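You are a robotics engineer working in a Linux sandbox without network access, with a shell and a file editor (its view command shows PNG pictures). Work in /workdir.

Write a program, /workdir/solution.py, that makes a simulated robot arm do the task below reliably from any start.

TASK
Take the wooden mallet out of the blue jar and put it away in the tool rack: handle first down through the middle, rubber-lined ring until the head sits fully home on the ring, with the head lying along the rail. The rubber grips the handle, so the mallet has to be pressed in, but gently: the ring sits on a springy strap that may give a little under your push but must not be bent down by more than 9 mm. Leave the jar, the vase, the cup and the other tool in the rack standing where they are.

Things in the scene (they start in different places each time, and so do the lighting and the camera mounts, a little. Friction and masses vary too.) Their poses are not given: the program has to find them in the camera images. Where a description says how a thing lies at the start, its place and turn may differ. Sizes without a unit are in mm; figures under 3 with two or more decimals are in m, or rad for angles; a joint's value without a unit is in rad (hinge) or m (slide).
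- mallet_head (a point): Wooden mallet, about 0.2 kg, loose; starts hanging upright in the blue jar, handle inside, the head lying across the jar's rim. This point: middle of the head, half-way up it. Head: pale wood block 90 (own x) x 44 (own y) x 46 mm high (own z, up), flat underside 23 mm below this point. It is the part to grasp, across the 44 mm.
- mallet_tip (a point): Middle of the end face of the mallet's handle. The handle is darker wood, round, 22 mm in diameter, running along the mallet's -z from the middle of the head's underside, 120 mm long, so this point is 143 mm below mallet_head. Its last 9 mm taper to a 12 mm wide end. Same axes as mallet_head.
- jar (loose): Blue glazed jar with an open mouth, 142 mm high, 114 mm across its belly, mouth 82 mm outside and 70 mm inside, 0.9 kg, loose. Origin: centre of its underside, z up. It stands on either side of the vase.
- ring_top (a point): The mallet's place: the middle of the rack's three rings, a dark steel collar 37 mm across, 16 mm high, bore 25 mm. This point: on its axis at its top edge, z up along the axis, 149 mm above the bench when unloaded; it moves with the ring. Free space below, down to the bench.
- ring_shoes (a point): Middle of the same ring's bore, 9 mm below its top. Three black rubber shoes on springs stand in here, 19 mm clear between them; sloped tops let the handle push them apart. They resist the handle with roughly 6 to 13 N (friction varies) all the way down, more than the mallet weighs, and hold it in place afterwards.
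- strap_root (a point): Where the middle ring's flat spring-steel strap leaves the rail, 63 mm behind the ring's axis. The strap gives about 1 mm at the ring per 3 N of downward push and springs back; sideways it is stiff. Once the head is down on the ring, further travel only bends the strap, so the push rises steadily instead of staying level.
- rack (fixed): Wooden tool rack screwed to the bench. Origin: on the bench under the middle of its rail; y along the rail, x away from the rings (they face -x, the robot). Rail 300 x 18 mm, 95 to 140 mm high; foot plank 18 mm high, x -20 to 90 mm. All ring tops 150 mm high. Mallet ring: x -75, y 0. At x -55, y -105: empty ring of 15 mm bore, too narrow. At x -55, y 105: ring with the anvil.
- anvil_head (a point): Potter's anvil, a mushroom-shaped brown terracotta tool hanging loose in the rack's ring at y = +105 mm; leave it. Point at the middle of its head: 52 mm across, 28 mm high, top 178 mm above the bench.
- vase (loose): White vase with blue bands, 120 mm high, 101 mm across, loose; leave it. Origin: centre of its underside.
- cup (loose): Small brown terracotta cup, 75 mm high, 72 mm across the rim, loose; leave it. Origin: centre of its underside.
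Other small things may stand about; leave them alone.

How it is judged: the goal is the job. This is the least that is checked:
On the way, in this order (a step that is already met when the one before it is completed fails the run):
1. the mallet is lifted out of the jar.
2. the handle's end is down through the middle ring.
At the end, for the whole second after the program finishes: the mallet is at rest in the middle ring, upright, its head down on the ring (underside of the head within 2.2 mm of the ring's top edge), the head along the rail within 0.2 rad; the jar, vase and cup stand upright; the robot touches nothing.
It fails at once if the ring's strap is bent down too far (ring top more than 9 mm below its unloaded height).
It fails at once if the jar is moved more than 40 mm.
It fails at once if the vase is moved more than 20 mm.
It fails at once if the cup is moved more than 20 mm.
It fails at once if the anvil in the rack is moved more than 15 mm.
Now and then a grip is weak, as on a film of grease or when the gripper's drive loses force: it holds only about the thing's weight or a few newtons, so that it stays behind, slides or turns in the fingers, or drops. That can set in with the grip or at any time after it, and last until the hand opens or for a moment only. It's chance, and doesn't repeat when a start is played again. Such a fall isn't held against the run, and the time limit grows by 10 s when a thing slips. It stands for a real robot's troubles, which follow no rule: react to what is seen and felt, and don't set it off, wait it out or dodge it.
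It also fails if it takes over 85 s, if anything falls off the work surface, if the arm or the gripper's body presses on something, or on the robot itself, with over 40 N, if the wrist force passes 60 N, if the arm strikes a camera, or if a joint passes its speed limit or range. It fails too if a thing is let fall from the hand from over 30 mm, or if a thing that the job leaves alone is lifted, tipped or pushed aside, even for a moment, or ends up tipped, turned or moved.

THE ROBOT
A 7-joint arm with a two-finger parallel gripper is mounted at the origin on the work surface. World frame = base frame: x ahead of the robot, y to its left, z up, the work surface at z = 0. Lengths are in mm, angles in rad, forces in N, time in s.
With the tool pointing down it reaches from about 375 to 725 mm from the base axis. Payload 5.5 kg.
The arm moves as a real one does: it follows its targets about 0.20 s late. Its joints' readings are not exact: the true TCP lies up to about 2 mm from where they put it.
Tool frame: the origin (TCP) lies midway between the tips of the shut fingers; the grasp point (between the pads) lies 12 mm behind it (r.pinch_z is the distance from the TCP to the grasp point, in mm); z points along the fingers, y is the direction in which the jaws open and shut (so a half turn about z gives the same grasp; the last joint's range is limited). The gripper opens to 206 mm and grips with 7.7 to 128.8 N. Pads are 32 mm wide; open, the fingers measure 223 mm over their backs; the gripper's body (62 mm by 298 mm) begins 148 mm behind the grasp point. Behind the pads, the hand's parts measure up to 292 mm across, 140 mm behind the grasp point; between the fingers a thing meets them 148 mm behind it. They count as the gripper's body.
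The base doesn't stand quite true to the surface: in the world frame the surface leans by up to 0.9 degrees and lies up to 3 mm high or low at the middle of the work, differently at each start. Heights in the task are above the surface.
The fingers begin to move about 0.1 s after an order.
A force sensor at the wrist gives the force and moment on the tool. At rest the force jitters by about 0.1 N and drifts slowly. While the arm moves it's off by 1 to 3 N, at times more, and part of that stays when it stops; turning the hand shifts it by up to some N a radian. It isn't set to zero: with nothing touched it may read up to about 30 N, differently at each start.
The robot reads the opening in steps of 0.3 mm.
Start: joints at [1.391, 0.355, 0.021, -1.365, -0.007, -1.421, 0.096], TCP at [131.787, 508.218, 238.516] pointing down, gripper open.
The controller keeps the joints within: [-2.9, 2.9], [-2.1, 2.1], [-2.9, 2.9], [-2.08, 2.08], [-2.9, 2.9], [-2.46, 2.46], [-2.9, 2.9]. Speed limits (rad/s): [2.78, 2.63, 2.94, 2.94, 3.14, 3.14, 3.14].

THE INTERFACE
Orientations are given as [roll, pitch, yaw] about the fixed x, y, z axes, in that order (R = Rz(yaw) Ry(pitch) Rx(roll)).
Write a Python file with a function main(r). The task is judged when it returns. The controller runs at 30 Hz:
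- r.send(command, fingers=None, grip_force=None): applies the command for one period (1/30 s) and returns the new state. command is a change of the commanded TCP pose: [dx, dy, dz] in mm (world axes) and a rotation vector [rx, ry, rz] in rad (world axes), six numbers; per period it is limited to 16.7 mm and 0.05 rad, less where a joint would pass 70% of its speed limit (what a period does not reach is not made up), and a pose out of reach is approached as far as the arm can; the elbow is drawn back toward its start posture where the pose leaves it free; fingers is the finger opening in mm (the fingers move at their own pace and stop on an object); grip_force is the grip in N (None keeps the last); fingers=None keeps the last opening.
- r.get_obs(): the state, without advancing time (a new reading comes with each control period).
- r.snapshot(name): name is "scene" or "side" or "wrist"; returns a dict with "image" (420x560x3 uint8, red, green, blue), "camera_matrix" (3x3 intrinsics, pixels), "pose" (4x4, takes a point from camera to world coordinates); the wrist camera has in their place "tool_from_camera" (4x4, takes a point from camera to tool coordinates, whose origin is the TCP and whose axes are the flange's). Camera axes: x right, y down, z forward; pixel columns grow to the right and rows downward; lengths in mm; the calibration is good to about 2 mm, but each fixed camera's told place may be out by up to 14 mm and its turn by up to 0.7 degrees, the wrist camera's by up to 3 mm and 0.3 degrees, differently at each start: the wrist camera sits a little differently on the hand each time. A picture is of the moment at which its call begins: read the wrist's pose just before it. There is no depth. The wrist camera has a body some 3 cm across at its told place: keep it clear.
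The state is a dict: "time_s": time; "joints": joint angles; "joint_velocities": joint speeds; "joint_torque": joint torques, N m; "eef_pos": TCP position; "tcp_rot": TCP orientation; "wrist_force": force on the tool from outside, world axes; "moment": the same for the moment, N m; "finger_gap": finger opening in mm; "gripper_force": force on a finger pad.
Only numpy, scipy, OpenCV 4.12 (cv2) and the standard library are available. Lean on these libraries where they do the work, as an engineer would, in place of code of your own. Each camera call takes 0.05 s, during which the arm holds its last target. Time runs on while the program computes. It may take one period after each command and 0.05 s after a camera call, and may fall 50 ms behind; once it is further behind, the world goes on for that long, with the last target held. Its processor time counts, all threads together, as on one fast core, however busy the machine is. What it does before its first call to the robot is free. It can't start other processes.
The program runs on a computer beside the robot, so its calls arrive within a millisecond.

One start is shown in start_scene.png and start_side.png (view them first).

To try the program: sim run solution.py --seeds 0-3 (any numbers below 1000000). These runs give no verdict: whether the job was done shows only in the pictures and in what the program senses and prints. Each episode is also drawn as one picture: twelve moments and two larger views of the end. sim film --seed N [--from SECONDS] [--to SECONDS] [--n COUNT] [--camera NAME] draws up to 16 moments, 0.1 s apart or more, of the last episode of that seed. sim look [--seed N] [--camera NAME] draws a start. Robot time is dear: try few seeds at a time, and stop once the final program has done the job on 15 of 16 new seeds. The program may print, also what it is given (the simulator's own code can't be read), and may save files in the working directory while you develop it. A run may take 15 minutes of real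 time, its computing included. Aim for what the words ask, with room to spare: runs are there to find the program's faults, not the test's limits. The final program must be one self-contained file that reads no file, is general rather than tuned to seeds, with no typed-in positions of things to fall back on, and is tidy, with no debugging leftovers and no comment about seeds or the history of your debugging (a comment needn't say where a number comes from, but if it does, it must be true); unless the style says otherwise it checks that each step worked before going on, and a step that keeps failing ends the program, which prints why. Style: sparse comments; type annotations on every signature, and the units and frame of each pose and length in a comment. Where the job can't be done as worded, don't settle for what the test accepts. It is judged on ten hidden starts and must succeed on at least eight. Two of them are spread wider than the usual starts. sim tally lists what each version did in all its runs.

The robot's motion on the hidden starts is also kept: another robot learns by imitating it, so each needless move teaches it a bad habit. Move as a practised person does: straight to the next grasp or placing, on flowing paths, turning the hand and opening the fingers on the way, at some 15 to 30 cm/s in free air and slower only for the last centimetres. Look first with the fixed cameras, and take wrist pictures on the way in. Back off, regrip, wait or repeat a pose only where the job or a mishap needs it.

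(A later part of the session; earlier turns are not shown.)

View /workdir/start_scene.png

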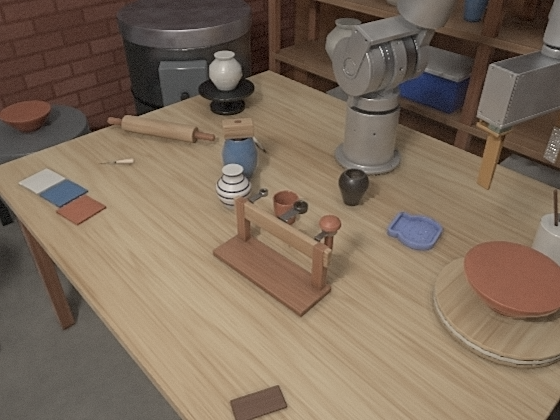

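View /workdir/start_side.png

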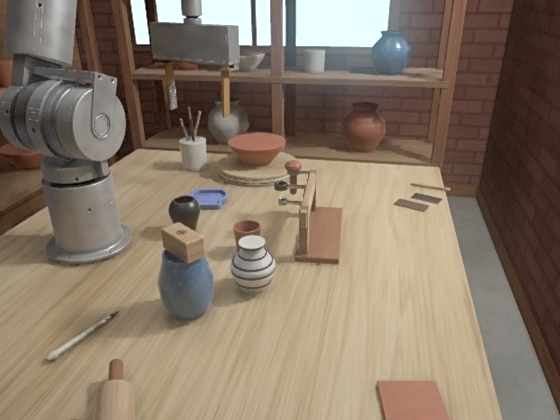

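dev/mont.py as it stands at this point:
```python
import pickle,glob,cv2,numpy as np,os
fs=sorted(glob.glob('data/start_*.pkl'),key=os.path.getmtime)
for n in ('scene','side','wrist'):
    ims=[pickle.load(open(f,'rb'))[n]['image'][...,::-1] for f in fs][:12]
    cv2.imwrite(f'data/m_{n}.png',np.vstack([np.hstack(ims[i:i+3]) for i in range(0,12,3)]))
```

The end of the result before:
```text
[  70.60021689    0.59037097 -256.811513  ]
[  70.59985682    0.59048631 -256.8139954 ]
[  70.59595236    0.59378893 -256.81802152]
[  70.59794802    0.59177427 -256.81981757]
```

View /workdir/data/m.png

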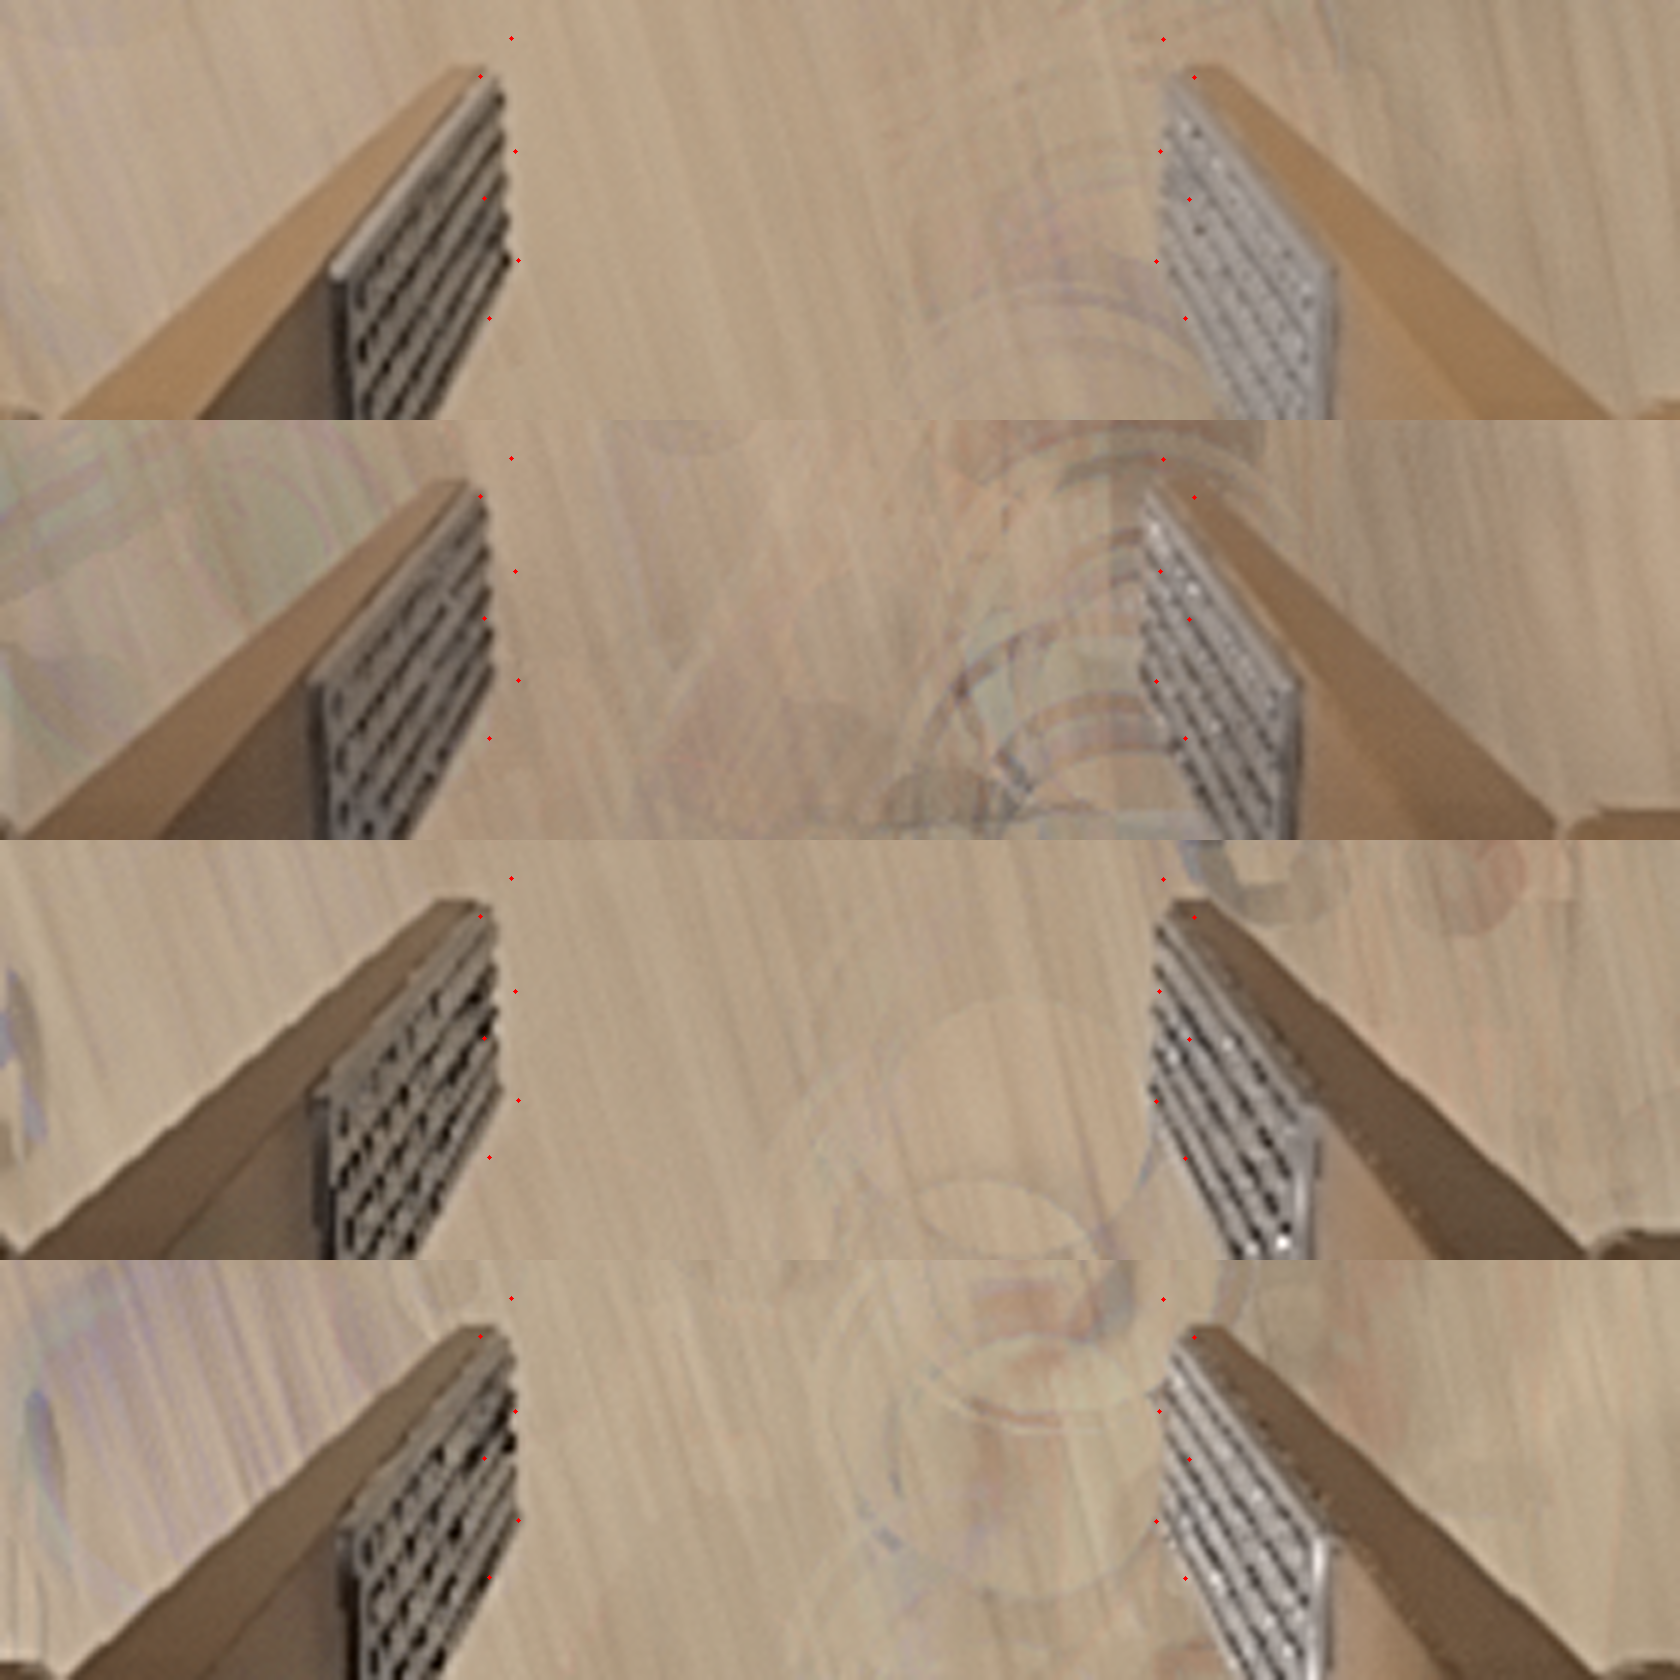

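```bash
cd /workdir; cat > dev/vis.py <<'E'
"""Take the mallet out of the jar and press it home in the rack's middle ring.

Lengths are in mm, angles in rad, forces in N and times in s. A pose is a 4x4 matrix
that takes a thing's own frame to the world frame, unless its comment names another.
"""
from collections.abc import Callable, Iterator

import cv2
import numpy as np
from scipy.interpolate import BSpline
from scipy.ndimage import gaussian_filter1d
from scipy.optimize import least_squares
from scipy.spatial.transform import Rotation, Slerp

Array = np.ndarray
# Edge points (mm) and their unit tangents, each Nx3, in a thing's own frame.
Edges = tuple[Array, Array]
# Gives the edges that can be seen from an eye point (mm, the thing's own frame).
Model = Callable[[Array], Edges]

UP = np.array([0.0, 0.0, 1.0])
HEAD_HALF = np.array([45.0, 22.0, 23.0])  # mm, mallet frame (origin in mid-head)
TIP = np.array([0.0, 0.0, -143.0])  # mm, mallet frame
HANDLE_RADIUS = 11.0  # mm
JAR_HEIGHT, JAR_RADIUS = 142.0, 57.0  # mm
RING_RADIUS, RING_DEPTH = 18.5, 16.0  # mm
RING_TOP = np.array([-75.0, 0.0, 149.0])  # mm, rack frame; origin of the ring frame
ANVIL = np.array([-55.0, 105.0, 164.0])  # mm, rack frame
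SEARCH_REACH = (300.0, 800.0)  # mm from the base axis
WRIST_ROWS = 272  # px; the gripper's body fills the wrist picture below this row


class Failure(Exception):
    """A step did not work and cannot be put right."""


def make_pose(position: Array, yaw: float = 0.0, roll: float = 0.0) -> Array:
    # position: mm, in the frame that the pose leads to
    pose = np.eye(4)
    pose[:3, :3] = Rotation.from_euler("xz", [roll, yaw]).as_matrix()
    pose[:3, 3] = position
    return pose


def apply(pose: Array, points: Array) -> Array:
    # points: mm, in the pose's own frame
    return points @ pose[:3, :3].T + pose[:3, 3]


def nudged(pose: Array, change: Array) -> Array:
    # change: shift (mm) and rotation vector (rad), in the pose's own frame
    step = np.eye(4)
    step[:3, :3] = cv2.Rodrigues(np.asarray(change[3:], float))[0]
    step[:3, 3] = change[:3]
    return pose @ step


def yaw_of(pose: Array) -> float:
    return float(np.arctan2(pose[1, 0], pose[0, 0]))


def unit(vectors: Array) -> Array:
    return vectors / (np.linalg.norm(vectors, axis=-1, keepdims=True) + 1e-9)


def sample(image: Array, pixels: Array) -> Array:
    return cv2.remap(image, pixels.astype(np.float32), None, cv2.INTER_LINEAR,
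                     borderMode=cv2.BORDER_REPLICATE)


class View:
    """A picture as log brightness, redness and blueness, with its camera."""

    def __init__(self, shot: dict, tool: Array | None = None) -> None:
        # tool, self.pose: tool and camera poses, mm, world frame
        self.tool = tool
        self.pose = shot["pose"] if tool is None else tool @ shot["tool_from_camera"]
        self.matrix = shot["camera_matrix"] @ np.linalg.inv(self.pose)[:3]
        image = shot["image"] if tool is None else shot["image"][:WRIST_ROWS]
        log = cv2.log(cv2.GaussianBlur(image.astype(np.float32), (0, 0), 0.7) + 25.0)
        mix = np.array([[1 / 3, 1 / 3, 1 / 3], [3.0, -3.0, 0.0], [-1.5, 0.0, 1.5]])
        self.colour = cv2.transform(log, mix)

    def project(self, points: Array) -> Array:
        # points: mm, world frame
        rays = points @ self.matrix[:, :3].T + self.matrix[:, 3]
        return rays[..., :2] / rays[..., 2:]

    def shows(self, points: Array, margin: float = 4.0) -> Array:
        # points: mm, world frame; margin: px
        pixels = self.project(points)
        size = np.array(self.colour.shape[1::-1])
        return np.all((pixels > margin) & (pixels < size - margin), axis=-1)

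    def plan(self, centre: Array, half: float, cell: float) -> Array:
        """The picture laid on a level square; columns run along x and rows along y."""
        # centre: mm, world frame; half (side) and cell: mm
        grid = np.array([[cell, 0, centre[0] - half], [0, cell, centre[1] - half],
                         [0, 0, centre[2]], [0, 0, 1]])
        size = round(2 * half / cell) + 1
        return cv2.warpPerspective(self.colour, self.matrix @ grid, (size, size),
                                   flags=cv2.INTER_LINEAR | cv2.WARP_INVERSE_MAP,
                                   borderMode=cv2.BORDER_REPLICATE)

    def outline(self, model: Model, pose: Array) -> tuple[Array, Array, Array]:
        """A thing's edge points (mm, own frame), their pixels and their picture normals."""
        points, tangents = model(apply(np.linalg.inv(pose), self.pose[:3, 3]))
        seen = self.shows(apply(pose, points))
        points, tangents = points[seen], tangents[seen]
        pixels = self.project(apply(pose, points))
        along = unit(self.project(apply(pose, points + tangents)) - pixels)
        return points, pixels, along[:, ::-1] * [1, -1]

    def contrast(self, pixels: Array, normals: Array) -> Array:
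        step = sample(self.colour, pixels + normals) - sample(self.colour, pixels - normals)
        return np.sqrt(np.einsum("...i,...i", step, step))


def join(*parts: Edges) -> Edges:
    return np.vstack([p for p, _ in parts]), np.vstack([t for _, t in parts])


def box_edges(eye: Array, centre: Array, half: Array, spacing: float) -> Edges:
    # all in mm, in the frame of the thing that the box is part of
    parts = []
    for axis, tangent in enumerate(np.eye(3)):
        across = [i for i in range(3) if i != axis]
        steps = np.linspace(-0.9, 0.9, max(2, int(2 * half[axis] / spacing))) * half[axis]
        for signs in np.array([[1, 1], [1, -1], [-1, 1], [-1, -1]]):
            if np.any(signs * (eye - centre)[across] > half[across]):
                points = centre + np.outer(steps, tangent)
                points[:, across] += signs * half[across]
                parts.append((points, np.broadcast_to(tangent, points.shape)))
    return join(*parts)


def circle_edges(centre: Array, radius: float, count: int) -> Edges:
    # centre and radius: mm, in the frame of the thing that the level circle is part of
    angles = np.linspace(0, 2 * np.pi, count, endpoint=False)
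    radial = np.column_stack([np.cos(angles), np.sin(angles), np.zeros(count)])
    return centre + radius * radial, np.cross(UP, radial)


def head_model(eye: Array) -> Edges:
    """The head's block and the handle's dark end in its top (mm, mallet frame)."""
    return join(box_edges(eye, np.zeros(3), HEAD_HALF, 6.0),
                circle_edges(HEAD_HALF * UP, HANDLE_RADIUS, 24))


def ring_model(eye: Array) -> Edges:
    """The collar's silhouette, less the part where the strap joins (mm, ring frame)."""
    points, tangents = circle_edges(np.zeros(3), RING_RADIUS, 48)
    points[np.einsum("ij,ij->i", points, eye - points) > 0, 2] = -RING_DEPTH
    free = points[:, 0] < 0.7 * RING_RADIUS
    return points[free], tangents[free]


def rack_model(eye: Array) -> Edges:
    """Rail, foot plank and anvil (mm, ring frame)."""
    rail = box_edges(eye, [0, 0, 117.5] - RING_TOP, np.array([9, 150, 22.5]), 12.0)
    plank = box_edges(eye, [35, 0, 9] - RING_TOP, np.array([55, 150, 9]), 12.0)
    return join(rail, plank, circle_edges(ANVIL - RING_TOP, 26.0, 24))


def edge_score(view: View, model: Model, pose: Array, slack: int = 0) -> float:
    """How well the picture bears out a pose (0 to 1), at the best shift within slack px."""
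    _, pixels, normals = view.outline(model, pose)
    if len(pixels) < 10:
        return 0.0
    shifts = np.mgrid[-slack:slack + 1, -slack:slack + 1].reshape(2, -1).T
    contrast = view.contrast(pixels + shifts[:, None], normals)
    return float((contrast / (contrast + 0.15)).mean(axis=1).max())


def fit_edges(views: list[View], model: Model, pose: Array, spread: list[float],
              reaches: tuple[float, ...] = (4.0, 2.0)) -> tuple[Array, float]:
    """Draw a pose onto the pictures' edges; also give the share of edge points matched."""
    # spread: doubt in the pose along and about its own axes (mm, rad); reaches: px
    change, matched = np.zeros(6), 0.0
    for reach in reaches:
        offsets = np.arange(-reach, reach + 0.1, 0.25)
        matches = []
        for view in views:
            points, pixels, normals = view.outline(model, nudged(pose, change * spread))
            if len(points) < 10:
                continue
            across = normals[:, None]
            contrast = view.contrast(pixels[:, None] + offsets[:, None] * across, across)
            best = np.argmax(contrast * (1 - 0.3 * (offsets / reach) ** 2), axis=1)
            clear = (contrast.max(axis=1) > 0.06) & (np.abs(offsets[best]) < reach)
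            matches.append((view, points, pixels + offsets[best, None] * normals, normals, clear))
        if not matches:
            return pose, 0.0
        clear = np.concatenate([match[4] for match in matches])

        def residuals(x: Array) -> Array:
            moved = nudged(pose, x * spread)
            gaps = [((v.project(apply(moved, p)) - q) * n).sum(axis=1) for v, p, q, n, _ in matches]
            return np.concatenate([np.concatenate(gaps) * clear, 0.5 * x])

        fit = least_squares(residuals, change, loss="cauchy", f_scale=reach / 4, max_nfev=8)
        change, matched = fit.x, float(np.mean(clear & (np.abs(fit.fun[:-6]) < 1.0)))
    return nudged(pose, change * spread), matched


def peak(scores: Array, centre: Array, cell: float) -> tuple[Array, float]:
    """The best place (mm, world frame) in a square map of cell mm around centre."""
    _, best, _, place = cv2.minMaxLoc(scores)
    return centre + np.append((np.array(place) - (len(scores) - 1) / 2) * cell, 0.0), best


def within_reach(half: float, cell: float) -> Array:
    # half (side) and cell of a map around the base: mm
    x, y = np.meshgrid(*[np.arange(-half, half + 1, cell)] * 2)
    return (x > 0) & (np.hypot(x, y) > SEARCH_REACH[0]) & (np.hypot(x, y) < SEARCH_REACH[1])


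def spots(image: Array, size: float) -> Array:
    return cv2.GaussianBlur(image, (0, 0), size) - cv2.blur(image, (int(4 * size) * 2 + 1,) * 2)


def find_jar(views: list[View]) -> Array:
    """The jar's foot (mm, world frame): where both fixed cameras see a tall blue column."""
    half, cell = SEARCH_REACH[1], 5.0  # mm
    layers = [np.clip((view.plan(height * UP, half, cell)[..., 2] + 0.1) / 0.3, 0, 1)
              for view in views for height in (45.0, 70.0, 95.0)]
    scores = cv2.GaussianBlur(np.mean(layers, axis=0), (0, 0), 25 / cell)
    foot, score = peak(scores * within_reach(half, cell), np.zeros(3), cell)
    print("jar", foot, score)  #D
    if score < 0.35:
        raise Failure("the blue jar is not to be seen")
    return foot


def guess_mallet(views: list[View], jar: Array) -> Array:
    """Rough pose of the mallet that hangs in the jar (both in mm, world frame)."""
    centre = jar + (JAR_HEIGHT + HEAD_HALF[2]) * UP
    poses = [make_pose(centre, yaw) for yaw in np.linspace(0, np.pi, 20, endpoint=False)]
    return max(poses, key=lambda pose: sum(edge_score(v, head_model, pose, 10) for v in views))


def guess_ring(views: list[View]) -> Array:
    """Rough ring pose (mm, world frame) from the red plank and anvil and the dark collar."""
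    half, cell = SEARCH_REACH[1] + 160.0, 8.0  # mm

    def layer(height: float, channel: int) -> Array:
        # height: mm, world frame
        return np.mean([v.plan(height * UP, half, cell)[..., channel] for v in views], axis=0)

    reachable = within_reach(half, cell)
    plank = layer(18.0, 1)
    plank = np.clip(plank - np.median(plank[reachable]), 0, 0.4)
    anvil = np.minimum(spots(layer(ANVIL[2], 1), 2.0), 0.3)
    collar = np.minimum(-spots(layer(RING_TOP[2] - RING_DEPTH / 2, 0), 1.5), 0.2)
    x, y = np.meshgrid(*[np.arange(-30, 31) * cell] * 2)
    found = []
    for yaw in np.arange(-1.2, 1.21, 0.1):
        local = apply(make_pose(RING_TOP, -yaw), np.dstack([x, y, 0 * x]))
        beyond = np.maximum(np.abs(local[..., 0] - 35) - 55, np.abs(local[..., 1]) - 150)
        inside, rim = beyond < 0, (beyond > 5) & (beyond < 35)
        on_anvil = np.linalg.norm((local - ANVIL)[..., :2], axis=-1) < 1.5 * cell
        scores = (2 * cv2.filter2D(plank, -1, inside / inside.sum() - rim / rim.sum())
                  + cv2.filter2D(anvil, -1, on_anvil / on_anvil.sum()) + collar)
        found.append((*peak(scores * reachable, RING_TOP * UP, cell), yaw))
    place, score, yaw = max(found, key=lambda entry: entry[1])
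    print("rack", place, yaw, score)  #D
    if score < 0.25:
        raise Failure("the rack is not to be seen")
    return make_pose(place, yaw)


def find_dark_round(view: View, near: Array, inner: float, outer: float) -> tuple[Array, float]:
    """Centre of a level dark disc or ring close to near (mm, world frame), and its match."""
    # inner and outer: radii, mm
    half = int(outer) + 6
    radius = np.hypot(*np.mgrid[-half:half + 1, -half:half + 1])
    pattern = cv2.GaussianBlur(((radius < inner) | (radius > outer)).astype(np.float32), (0, 0), 1)
    brightness = view.plan(near, half + 45.0, 1.0)[..., 0]
    scores = cv2.matchTemplate(brightness - brightness.mean(), pattern, cv2.TM_CCOEFF_NORMED)
    return peak(scores, near, 1.0)


def best_heading(view: View, model: Model, place: Array, yaws: Array) -> Array:
    # place and the returned pose: mm, world frame
    return max((make_pose(place, yaw) for yaw in yaws),
               key=lambda pose: edge_score(view, model, pose, 1))


def sight_ring(view: View, guess: Array) -> Array | None:
    """The ring's pose in a wrist picture, at the height of the guess (mm, world frame)."""
    sunk = RING_DEPTH / 2 * UP
    place, match = find_dark_round(view, guess[:3, 3] - sunk, 9.5, RING_RADIUS)
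    pose, matched = fit_edges([view], ring_model, make_pose(place + sunk, yaw_of(guess)),
                              [5, 5, 0, 0, 0, 0], (3.0, 2.0))
    print("  ring", pose[:3, 3], round(match, 2), round(matched, 2), view.pose[:3, 3] - pose[:3, 3], round(yaw_of(view.tool), 2))  #D
    return pose if match > 0.55 and matched > 0.5 else None


def sight_rail(view: View, ring: Array) -> Array:
    """The ring's pose (mm, world frame), turned to agree with the rack in a wrist picture."""
    pose = best_heading(view, rack_model, ring[:3, 3], yaw_of(ring) + np.linspace(-0.3, 0.3, 21))
    pose, _ = fit_edges([view], rack_model, pose, [1, 1, 3, 0.01, 0.01, 0.05])
    print("  rail", pose[:3, 3], yaw_of(pose), _)  #D
    return make_pose(ring[:3, 3], yaw_of(pose))


def sight_head(view: View, guess: Array) -> Array | None:
    """The upright mallet's pose in a wrist picture, close to the guess (mm, world frame)."""
    top = HEAD_HALF * UP
    place, match = find_dark_round(view, guess[:3, 3] + top, 0.0, HANDLE_RADIUS)
    yaws = yaw_of(guess) + np.linspace(-np.pi / 2, np.pi / 2, 30, endpoint=False)
    pose = best_heading(view, head_model, place - top, yaws)
    pose, matched = fit_edges([view], head_model, pose, [5, 5, 5, 0, 0, 0.1])
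    print("  head", pose[:3, 3], round(yaw_of(pose), 3), round(match, 2), round(matched, 2))  #D
    return pose if match > 0.5 and matched > 0.45 else None
E
cat > dev/t1.py <<'E'
import sys;sys.path.insert(0,'dev')
from vis import *
import pickle,glob,os,time
np.set_printoptions(precision=2,suppress=True,linewidth=200);cv2.setNumThreads(1)
def tool(o):
    T=np.eye(4);T[:3,:3]=Rotation.from_euler('xyz',o['tcp_rot']).as_matrix();T[:3,3]=o['eef_pos'];return T
def crop(shot,v,mp,s=70,out=280):
    c=v.project(mp[0][1][:3,3]);Z=out/(2*s)
    M=np.array([[Z,0,out/2-Z*c[0]],[0,Z,out/2-Z*c[1]]])
    im=cv2.warpAffine(shot['image'][...,::-1].copy(),M,(out,out),flags=cv2.INTER_CUBIC)
    for m,p in mp:
        for q in v.outline(m,p)[1]: cv2.circle(im,tuple(np.round(M@[*q,1]).astype(int)),1,(0,255,0),-1)
    return im
def mont(ims,n):
    ims=ims+[ims[0]*0]*(-len(ims)%n)
    cv2.imwrite('data/m.png',np.vstack([np.hstack(ims[i:i+n]) for i in range(0,len(ims),n)]))
if __name__=='__main__':
  ims=[]
  for f in sorted(glob.glob('data/start_*.pkl'),key=os.path.getmtime)+sorted(glob.glob('data/fly_*.pkl')):
    d=pickle.load(open(f,'rb'));t=time.time()
    V=[View(d[n]) for n in('scene','side')]
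    j=find_jar(V);m=guess_mallet(V,j);t1=time.time();g=guess_ring(V);print(t1-t,time.time()-t1,yaw_of(m))
    if 'w' not in d: ims+=[crop(d['side'],V[1],[(head_model,m)],50),crop(d['scene'],V[0],[(rack_model,g),(ring_model,g)],110)]
    else:
        for o,s in d['w']:
            t=time.time();v=View(s,tool(o))
            if v.shows(g[:3,3],30):
                p=sight_ring(v,g)
                if p is not None: p=sight_rail(v,p);a=crop(s,v,[(rack_model,p),(ring_model,p)],120);b=crop(s,v,[(ring_model,p)],30);print(time.time()-t)
            if v.shows(m[:3,3],20):
                t=time.time();p=sight_head(v,m)
                if p is not None: c=crop(s,v,[(head_model,p)],60);print(time.time()-t)
        ims+=[a,b,c]
  mont(ims,6)
E
python3 dev/t1.py
```

View /workdir/data/m.png

```text
jar [ 440. -220.    0.] 0.7188405990600586
rack [560.  96. 149.] 0.3000000000000014 0.9540390968322754
0.09895086288452148 0.12766242027282715 1.2566370614359172
jar [550. -80.   0.] 0.680332362651825
rack [608. 144. 149.] -0.29999999999999916 1.060778260231018
0.08664584159851074 0.13544917106628418 0.15707963267948966
jar [430. -95.   0.] 0.8414914011955261
rack [584. 160. 149.] 0.1000000000000012 0.792637050151825
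0.0821235179901123 0.12790584564208984 1.413716694115407
jar [ 570. -260.    0.] 0.8209183216094971
rack [568. 136. 149.] -0.29999999999999916 0.9233946204185486
0.07370710372924805 0.13087201118469238 2.670353755551324
jar [ 565. -250.    0.] 0.8306081891059875
rack [608.  80. 149.] -0.19999999999999907 0.8468603491783142
0.08594298362731934 0.12881779670715332 1.0995574287564276
jar [245. 330.   0.] 0.4927135705947876
rack [504. 152. 149.] -0.19999999999999907 0.9457957744598389
0.08043408393859863 0.136671781539917 0.6283185307179586
jar [ 640. -240.    0.] 0.8045060038566589
rack [544. 152. 149.] -0.09999999999999898 0.8057472109794617
0.07945728302001953 0.13510775566101074 0.15707963267948966
jar [ 595. -230.    0.] 0.7623604536056519
rack [576.  88. 149.] 1.1102230246251565e-15 0.9415872693061829
0.0785975456237793 0.1376633644104004 0.3141592653589793
jar [ 580. -265.    0.] 0.5220800638198853
rack [544. 248. 149.] 0.2000000000000013 0.699428379535675
0.07696151733398438 0.13696718215942383 1.2566370614359172
jar [460. -25.   0.] 0.6724289655685425
rack [544. 144. 149.] 0.2000000000000013 0.9102131128311157
0.07959485054016113 0.13187336921691895 1.413716694115407
jar [540. -45.   0.] 0.6843677163124084
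rack [440. 288. 149.] -0.19999999999999907 0.8005123734474182
0.08681154251098633 0.13814496994018555 0.6283185307179586
jar [265. 360.   0.] 0.472997784614563
rack [504.  88. 149.] -0.19999999999999907 0.9741926789283752
0.08613061904907227 0.13755464553833008 2.5132741228718345
jar [540. -45.   0.] 0.6843677163124084
rack [440. 288. 149.] -0.19999999999999907 0.8005123734474182
0.0798947811126709 0.13192272186279297 0.6283185307179586
  ring [443.93 284.4  149.  ] 0.86 0.54 [ 25.61  51.72 356.56] 1.32
  rail [441.11 283.86 139.84] -0.2849369198919677 0.7231638418079096
0.0429539680480957
  ring [442.83 280.26 149.  ] 0.82 0.6 [ 75.25 -52.19 358.98] 1.32
  rail [439.31 282.42 142.36] -0.27012994036768445 0.6602564102564102
0.03679776191711426
  head [556.78 -50.31 157.49] 0.697 0.85 0.64
0.02427506446838379
  head [556.49 -48.28 155.31] 0.692 0.83 0.76
0.02370595932006836
  head [555.67 -48.46 162.67] 0.722 0.85 0.79
0.023322343826293945
jar [550. -80.   0.] 0.680332362651825
rack [608. 144. 149.] -0.29999999999999916 1.060778260231018
0.0780339241027832 0.13253498077392578 0.15707963267948966
  ring [614.93 143.7  149.  ] 0.8 0.74 [-96.75  84.42 359.17] 1.32
  rail [615.47 144.6  145.24] -0.2848564253429201 0.7318435754189944
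0.038182973861694336
  ring [614.08 145.85 149.  ] 0.82 0.71 [-73.06 -31.15 361.52] 1.32
  rail [613.01 145.45 148.14] -0.285695877615409 0.7192982456140351
0.03883552551269531
  head [563.78 -87.68 159.91] 0.122 0.86 0.87
0.024341106414794922
  head [562.78 -85.43 164.21] 0.126 0.86 0.91
0.022811412811279297
  head [562.35 -84.99 163.22] 0.132 0.85 0.76
0.023874521255493164
  head [563.69 -82.58 157.69] 0.137 0.86 0.79
0.024186134338378906
jar [ 580. -265.    0.] 0.5220800638198853
rack [544. 248. 149.] 0.2000000000000013 0.699428379535675
0.09035420417785645 0.14400243759155273 1.2566370614359172
  ring [536.54 250.19 149.  ] 0.82 0.63 [-66.83  86.07 355.83] 1.32
  rail [536.34 251.46 141.44] 0.17616987293440312 0.696969696969697
0.04043316841125488
  ring [535.19 250.4  149.  ] 0.85 0.63 [-16.91 -22.24 358.27] 1.32
  rail [534.66 252.9  140.82] 0.17390428881872852 0.7034883720930233
0.040438175201416016
  head [ 587.39 -241.18  159.43] 1.321 0.89 0.86
0.025081157684326172
  head [ 588.98 -239.89  156.2 ] 1.333 0.81 0.9
0.024844646453857422
jar [265. 360.   0.] 0.472997784614563
rack [504.  88. 149.] -0.19999999999999907 0.9741926789283752
0.08446455001831055 0.1341414451599121 2.5132741228718345
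  head [309.2  360.84 159.9 ] 2.727 0.47 0.35
  head [270.24 350.42 167.32] 3.029 0.44 0.3
  ring [500.26  65.99 149.  ] 0.83 0.69 [ 40.87  48.74 360.64] 1.32
  rail [499.45  67.16 137.66] -0.20651867801211024 0.7708333333333334
0.03924846649169922
  ring [500.22  64.65 149.  ] 0.79 0.54 [ 39.53 -56.23 362.82] 1.32
  rail [498.13  69.36 138.76] -0.20815412882509599 0.7337278106508875
0.040267229080200195
```

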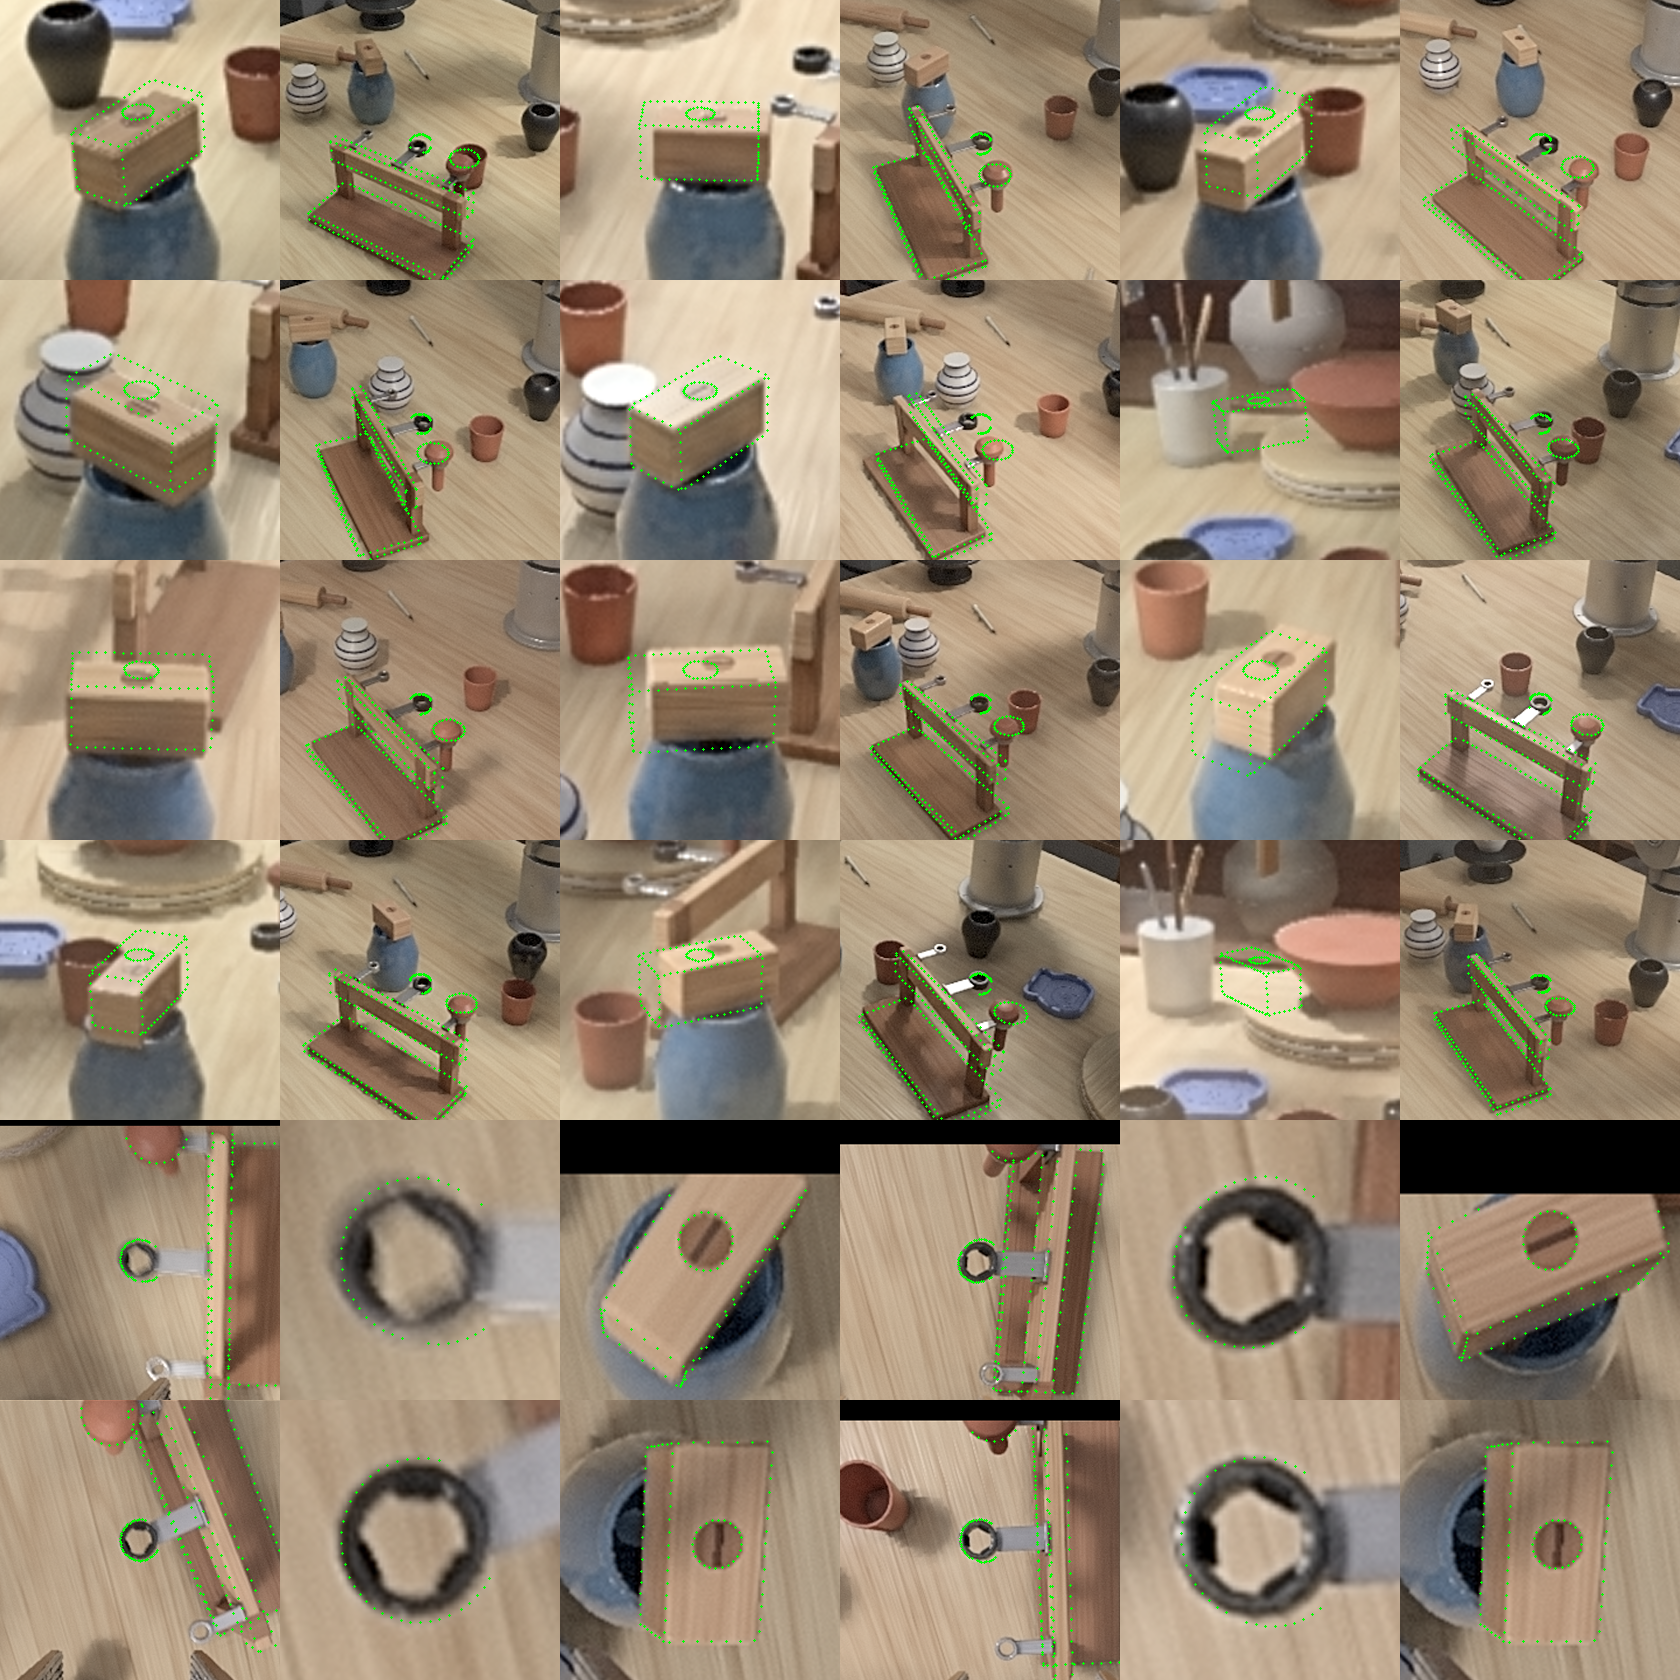

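```bash
cd /workdir; python3 - <<'E'
s=open('dev/vis.py').read()
a=s.index("    layers = [np.clip((view.plan");b=s.index('    print("jar"')
s=s[:a]+'''    reachable = within_reach(half, cell)
    scores = reachable.astype(np.float32)
    for view in views:
        layers = np.array([view.plan(z * UP, half, cell)[..., 2] for z in (45.0, 70.0, 95.0)])
        blue = np.clip((layers - np.median(layers[0][reachable]) - 0.25) / 0.75, 0, 1)
        scores *= np.sqrt(cv2.GaussianBlur(blue.mean(axis=0), (0, 0), 25 / cell))
    foot, score = peak(scores, np.zeros(3), cell)
'''+s[b:]
s=s.replace("box_edges(eye, np.zeros(3), HEAD_HALF, 6.0)","box_edges(eye, np.zeros(3), HEAD_HALF - HEAD_BEVEL, 6.0)").replace("TIP = np","HEAD_BEVEL = 0.5  # mm by which the rounded edges look set in\nTIP = np")
open('dev/vis.py','w').write(s)
E
python3 dev/t1.py | grep jar
cat > dev/mot.py <<'E'


PERIOD = 1 / 30  # s
CRUISE, ACCELERATION, TURN_RATE = 270.0, 600.0, 1.2  # mm/s, mm/s^2, rad/s
OPENING, GRIP_FORCE = 80.0, 60.0  # mm, N
GRASP_DEPTH = 10.0  # mm from mid-head down to the fingertips


class Path:
    """A rounded, timed path from a tool pose through corners to a goal (mm, world frame)."""

    def __init__(self, start: Array, corners: list[Array], goal: Array,
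                 turning: tuple[float, float] = (0.0, 0.85), end_speed: float = 5.0) -> None:
        # turning: the part of the way over which the hand turns; end_speed: mm/s
        control = np.array([start[:3, 3], *corners, goal[:3, 3]])
        degree = min(2, len(control) - 1)
        knots = np.pad(np.linspace(0, 1, len(control) - degree + 1), degree, mode="edge")
        self.points = BSpline(knots, control, degree)(np.linspace(0, 1, 200))
        chords = np.diff(self.points, axis=0)
        steps = np.linalg.norm(chords, axis=1) + 1e-6
        way = np.append(0.0, np.cumsum(steps))
        part = np.interp(way / way[-1], turning, [0, 1])
        self.turned = part * part * (3 - 2 * part)
        ends = Rotation.from_matrix([start[:3, :3], goal[:3, :3]])
        self.slerp = Slerp([0, 1], ends)
        twist = (ends[0].inv() * ends[1]).magnitude() * np.abs(np.gradient(self.turned, way))
        bend = np.pad(np.linalg.norm(np.diff(unit(chords), axis=0), axis=1) / steps[1:], 1)
        limit = np.minimum.reduce([np.minimum(CRUISE, 30 + 3.5 * (way[-1] - way)),
                                   TURN_RATE / (twist + 1e-9),
                                   np.sqrt(1.5 * ACCELERATION / (bend + 1e-9))])
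        limit[[0, -1]] = 5.0, end_speed
        reachable = limit ** 2 + 2 * ACCELERATION * np.abs(way - way[:, None])
        speeds = np.sqrt(reachable.min(axis=1))
        self.times = np.append(0.0, np.cumsum(2 * steps / (speeds[1:] + speeds[:-1])))
        self.goal = goal

    def at(self, time: float) -> Array:
        pose = make_pose(np.array([np.interp(time, self.times, axis) for axis in self.points.T]))
        pose[:3, :3] = self.slerp(min(1.0, np.interp(time, self.times, self.turned))).as_matrix()
        return pose


class Arm:
    """The robot; command, tool and goal are tool poses (mm, world frame)."""

    def __init__(self, robot: object) -> None:
        self.robot = robot
        self.state = robot.get_obs()
        self.command = self.goal = self.tool
        self.forces = [np.array(self.state["wrist_force"])]  # N, world frame

    @property
    def tool(self) -> Array:
        pose = make_pose(self.state["eef_pos"])
        pose[:3, :3] = Rotation.from_euler("xyz", self.state["tcp_rot"]).as_matrix()
        return pose

    @property
    def time(self) -> float:
        return self.robot.get_obs()["time_s"]

    def force(self, periods: int) -> Array:
        return np.mean(self.forces[-periods:], axis=0)

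    def step(self, target: Array, fingers: float | None = None) -> None:
        # target: tool pose, mm, world frame; fingers: opening, mm
        shift = target[:3, 3] - self.command[:3, 3]
        turn = Rotation.from_matrix(target[:3, :3] @ self.command[:3, :3].T).as_rotvec()
        shift *= min(1.0, 16.0 / (np.linalg.norm(shift) + 1e-9))
        turn *= min(1.0, 0.045 / (np.linalg.norm(turn) + 1e-9))
        self.state = self.robot.send([*shift, *turn], fingers=fingers, grip_force=GRIP_FORCE)
        command = make_pose(self.command[:3, 3] + shift)
        command[:3, :3] = Rotation.from_rotvec(turn).as_matrix() @ self.command[:3, :3]
        self.command = command
        self.forces.append(np.array(self.state["wrist_force"]))
        LOG['log'].append((self.command, self.state))  #D

    def follow(self, path: Path, fingers: float | None = None) -> Iterator[float]:
        """Run along a path, easing over to self.goal if that is moved; yield the time left."""
        self.goal = path.goal
        start, correction, left = self.time, np.zeros(6), 1.0
        while left > 0 or np.abs(self.command - self.goal).max() > 0.3:
            left = path.times[-1] - (self.time + PERIOD - start)
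            turn = Rotation.from_matrix(self.goal[:3, :3] @ path.goal[:3, :3].T).as_rotvec()
            correction += 0.2 * (np.append((self.goal - path.goal)[:3, 3], turn) - correction)
            target = path.at(path.times[-1] - left)
            target[:3, 3] += correction[:3]
            target[:3, :3] = Rotation.from_rotvec(correction[3:]).as_matrix() @ target[:3, :3]
            self.step(target, fingers)
            yield left

    def move(self, path: Path, fingers: float | None = None) -> None:
        for _ in self.follow(path, fingers):
            pass

    def look(self) -> View:
        self.state = self.robot.get_obs()
        shot = self.robot.snapshot("wrist")  #D
        LOG['w'].append((self.state, shot))  #D
        return View(shot, self.tool)  #D
        return View(self.robot.snapshot("wrist"), self.tool)

    def survey(self) -> list[View]:
        shots = [self.robot.snapshot(name) for name in ("scene", "side")]  #D
        LOG['f'].append((self.state, shots))  #D
        return [View(s) for s in shots]  #D
        return [View(self.robot.snapshot(name)) for name in ("scene", "side")]
E
cat > dev/task.py <<'E'


def grasp_pose(mallet: Array) -> Array:
    lowest = np.arctan2(mallet[1, 3], mallet[0, 3]) - 0.55
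    return make_pose(mallet[:3, 3] - GRASP_DEPTH * UP, yaw_of(mallet), np.pi)


def main(r):
    cv2.setNumThreads(1)
    arm = Arm(r)
    views = arm.survey()
    jar = find_jar(views)
    mallet = guess_mallet(views, jar)
    ring = guess_ring(views)
    lowest = np.arctan2(jar[1], jar[0]) - 0.6
    mallet = make_pose(mallet[:3, 3], lowest + (yaw_of(mallet) - lowest) % np.pi)
    start = arm.command[:3, 3]
    above = mallet[:3, 3] + 95 * UP
    via = unit(unit(start * [1, 1, 0]) + unit(jar)) * 560 + above * UP
    last = 0
    for left in arm.follow(Path(arm.command, [via, above + 90 * unit(via - above), above, above - 70 * UP], grasp_pose(mallet)), OPENING):
        if arm.time - last < 0.35:
            continue
        eye = apply(arm.tool, np.array([50, 0, 0]))
        if np.linalg.norm((eye - ring[:3, 3])[:2]) < 160:
            v = arm.look(); last = arm.time
            if v.shows(ring[:3, 3], 30):
                p = sight_ring(v, ring)
                if p is not None: ring = sight_rail(v, p)
        elif np.linalg.norm((arm.tool - mallet)[:2, 3]) < 70 and left > 0.2:
            v = arm.look(); last = arm.time - 0.15
            p = sight_head(v, mallet); print(left)
            if p is not None:
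                mallet = p; arm.goal = grasp_pose(mallet)
    print('close', arm.time, arm.tool[:3,3], arm.command[:3,3])
    for i in range(40):
        arm.step(arm.command, 0)
        if arm.state['gripper_force'] > 40: break
    print('closed', arm.time, arm.state['finger_gap'])
    v = arm.look(); p = sight_head(v, mallet)
    held = np.linalg.inv(v.tool) @ p; print(held[:3, 3])
    def entry():
        t = make_pose(np.zeros(3), yaw_of(ring) + np.pi / 2, np.pi)
        t[:3, 3] = ring[:3, 3] + 10 * UP - apply(t @ held, TIP)
        return t
    a = arm.command[:3, 3]; e = entry()[:3, 3]; top = e[2] + 30
    a2 = a * [1, 1, 0] + top * UP; e2 = e + 30 * UP
    for left in arm.follow(Path(arm.command, [a + 60 * UP, a2, a2 + 0.5 * (e2 - a2), e2], entry(), (0.2, 0.7), 25)):
        if arm.time - last < 0.15: continue
        rel = apply(np.linalg.inv(arm.tool), ring[:3, 3])
        if rel[0] > 52 and np.hypot(*rel[:2]) < 220:
            v = arm.look(); last = arm.time
            if v.shows(ring[:3, 3], 30):
                p = sight_ring(v, ring); print(left, rel)
                if p is not None: ring = p; arm.goal = entry()
    print('entry', arm.time, arm.command[:3, 3]); LOG['entry'] = len(LOG['log']); LOG['ring'] = ring; LOG['held'] = held
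    zero = arm.force(8); level = []
    for i in range(400):
        depth = ring[2, 3] - apply(arm.tool @ held, TIP)[2]
        cd = ring[2, 3] - apply(arm.command @ held, TIP)[2]
        f = arm.force(3) - zero
        if 60 < depth < 112: level.append(f[2])
        if f[2] > 21 or (depth > 112 and f[2] > np.median(level) + 5): break
        speed = np.interp(cd, [20, 40, 95, 118], [25, 70, 70, 7])
        t = arm.command.copy(); t[2, 3] -= speed * PERIOD
        t[:2, 3] += np.clip(0.03 * (f[:2] - np.clip(f[:2], -1.5, 1.5)), -0.3, 0.3)
        arm.step(t)
    for i in range(10): arm.step(arm.command)
    t = arm.command.copy(); t[2, 3] += f[2] / 3
    arm.move(Path(arm.command, [], t))
    for i in range(8): arm.step(arm.command)
    arm.look()
    for i in range(10): arm.step(arm.command, OPENING)
    t = arm.command.copy(); t[2, 3] += 70
    arm.move(Path(arm.command, [], t))
    arm.look(); arm.survey()
E
cat > dev/tail.py <<'E'

LOG = {'log': [], 'w': [], 'f': []}
_main = main
def main(r):
    import pickle
    np.set_printoptions(precision=2, suppress=True, linewidth=200)
    try: _main(r)
    finally:
        k = int(LOG['f'][0][1][0]['pose'][0][3] * 1000); print('log', k)
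        pickle.dump(LOG, open(f'/workdir/data/run_{k}.pkl', 'wb'))
E
cat > dev/build.sh <<'E'
cat dev/vis.py dev/mot.py dev/task.py dev/tail.py > dev/dbg.py
cat dev/vis.py dev/mot.py dev/task.py | grep -v '#D$' > solution.py
E
sh dev/build.sh; sim run dev/dbg.py --seeds 0-2; python3 -c "import matplotlib"
```

```text
jar [ 445. -215.    0.] 0.38311678171157837
jar [550. -75.   0.] 0.35973113775253296
jar [430. -95.   0.] 0.5336008071899414
jar [ 570. -255.    0.] 0.5041031837463379
jar [ 565. -245.    0.] 0.5024121999740601
jar [235. 305.   0.] 0.2992616295814514
seed 0: ran (14.15 s, 0.17 s of it while the program computed)
  peaks (forces smoothed over 0.04 s; joint_speed as a share of its limit): {'wrist_N': 54.2, 'joint_speed': 0.29}
  printed:
    jar [550. -75.   0.] 0.35973113775253296
    rack [608. 144. 149.] -0.29999999999999916 1.060778260231018
      ring [613.54 145.38 149.  ] 0.78 0.8 [-91.69 129.51 369.47] 0.57
      rail [612.86 146.75 148.92] -0.2824040553472052 0.7384615384615385
      ring [612.3  146.93 149.  ] 0.83 0.74 [-42.22  10.08 371.51] 0.34
      rail [611.95 147.76 147.88] -0.28583579937877446 0.6629834254143646
      ring [612.83 148.   149.  ] 0.85 0.63 [ -17.   -111.48  371.23] 0.19
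      rail [609.73 149.23 148.79] -0.28995524799143924 0.7595628415300546
      head [561.75 -82.35 169.1 ] 0.118 0.75 0.82
    0.6184093581875696
      head [561.17 -82.49 166.8 ] 0.124 0.78 0.79
    0.3684093581875696
    close 4.15 [560.15 -80.24 165.88] [560.9  -82.27 156.93]
    closed 4.45 43.702999999999996
      head [561.02 -81.53 166.69] 0.13 0.7 0.85
    [-0.01 -0.2  -9.22]
      ring [612.72 146.99 149.  ] 0.83 0.57 [  14.59 -177.12  415.61] 0.53
    1.3085243937140532 [ 147.3  -160.74  158.83]
      ring [613.17 145.3  149.  ] 0.84 0.66 [   9.93 -141.8   427.  ] 0.75
    1.0919243937140535 [ 160.41 -111.43  170.29]
      ring [614.65 144.74 149.  ] 0.85 0.57 [   2.8  -100.9   431.26] 0.98
    0.8752243937140531 [151.26 -60.94 174.48]
      ring [614.27 143.47 149.  ] 0.84 0.57 [  0.22 -49.29 434.26] 1.18
    0.6585243937140528 [116.46 -21.05 177.43]
      ring [613.   143.24 149.  ] 0.83 0.8 [ 10.68   8.04 433.18] 1.26
    0.4419243937140531 [ 58.69  -8.44 176.28]
    entry 6.9167 [613.23 143.3  292.78]
    log 1167732
seed 1: stopped at 5.07 s: the force at the wrist passed 60 N (5.07 s, 0.17 s of it while the program computed)
  peaks (forces smoothed over 0.04 s; joint_speed as a share of its limit): {'wrist_N': 61.51, 'joint_speed': 0.35}
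  printed:
    jar [ 445. -215.    0.] 0.38311678171157837
    rack [560.  96. 149.] 0.3000000000000014 0.9540390968322754
      ring [552.56  89.26 149.  ] 0.88 0.86 [-46.74  51.13 369.54] 1.27
      rail [552.77  89.56 141.65] 0.2697904706673658 0.5728155339805825
      ring [551.68  90.06 149.  ] 0.8 0.74 [-59.42 -61.37 368.83] 1.26
      rail [553.57  88.9  139.23] 0.27357832158406975 0.6846153846153846
      head [ 462.8  -207.74  174.7 ] 2.741 0.59 0.72
    0.8959641028432936
      head [ 433.6  -222.74  167.87] 1.213 0.85 0.94
    0.6459641028432936
      head [ 433.94 -223.12  168.41] 1.207 0.86 0.9
    0.362664102843294
    close 4.675 [ 432.9  -226.68  165.62] [ 434.21 -222.94  158.43]
    closed 4.975 43.702999999999996
      head [ 431.8  -221.23  164.27] 1.216 0.72 0.84
    [ 3.39 -3.01 -2.32]
    log 1165694
seed 2: ran (16.52 s, 0.17 s of it while the program computed)
  peaks (forces smoothed over 0.04 s; joint_speed as a share of its limit): {'wrist_N': 53.0, 'joint_speed': 0.3}
  printed:
    jar [ 570. -255.    0.] 0.5041031837463379
    rack [568. 136. 149.] -0.29999999999999916 0.9233946204185486
      ring [563.86 115.72 149.  ] 0.73 0.66 [-70.91 157.72 365.88] 0.51
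      rail [563.99 115.38 142.86] -0.2476448974421069 0.7156862745098039
      ring [561.9  115.23 149.  ] 0.82 0.66 [  0.57  42.89 369.39] 0.17
      rail [561.86 116.04 144.12] -0.24704177479609804 0.6893203883495146
      ring [561.93 116.72 149.  ] 0.85 0.49 [ 36.84 -85.99 370.87] -0.14
      head [ 561.6  -280.1   161.53] -0.476 0.9 0.67
    0.9143702461792342
      head [ 561.16 -280.29  161.02] -0.482 0.82 0.74
    0.6310702461792346
      head [ 560.55 -279.03  158.76] -0.464 0.7 0.82
    0.3810702461792346
    close 4.7667 [ 560.12 -280.09  161.13] [ 560.68 -279.01  149.04]
    closed 5.0667 43.702999999999996
      head [ 560.74 -278.54  158.85] -0.474 0.74 0.75
    [-0.14 -0.19 -9.25]
      ring [562.73 114.59 149.  ] 0.85 0.74 [  31.35 -154.62  431.43] 1.09
    1.0538926222979264 [193.31 -98.53 174.91]
      ring [564.17 116.86 149.  ] 0.87 0.6 [  19.58 -105.63  431.5 ] 1.26
    0.8372926222979267 [162.55 -49.68 174.85]
      ring [564.36 114.61 149.  ] 0.84 0.63 [ 17.81 -45.07 431.61] 1.31
    0.6205926222979263 [111.55 -28.3  174.85]
      ring [564.89 114.8  149.  ] 0.81 0.77 [ 15.85  12.4  430.97] 1.32
    0.4038926222979251 [ 54.08 -12.91 174.11]
    entry 8.4167 [565.05 114.92 292.75]
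    log 1135200
seed 0 drawn, picture: /workdir/pics/film_19_0.png
seed 1 drawn, picture: /workdir/pics/film_19_1.png
seed 2 drawn, picture: /workdir/pics/film_19_2.png
3 run
Traceback (most recent call last):
  File "/workdir/dev/t1.py", line 22, in <module>
    j=find_jar(V);m=guess_mallet(V,j);t1=time.time();g=guess_ring(V);print(t1-t,time.time()-t1,yaw_of(m))
  File "/workdir/dev/vis.py", line 235, in find_jar
    raise Failure("the blue jar is not to be seen")
vis.Failure: the blue jar is not to be seen
Traceback (most recent call last):
  File "<string>", line 1, in <module>
    import matplotlib
ModuleNotFoundError: No module named 'matplotlib'
```

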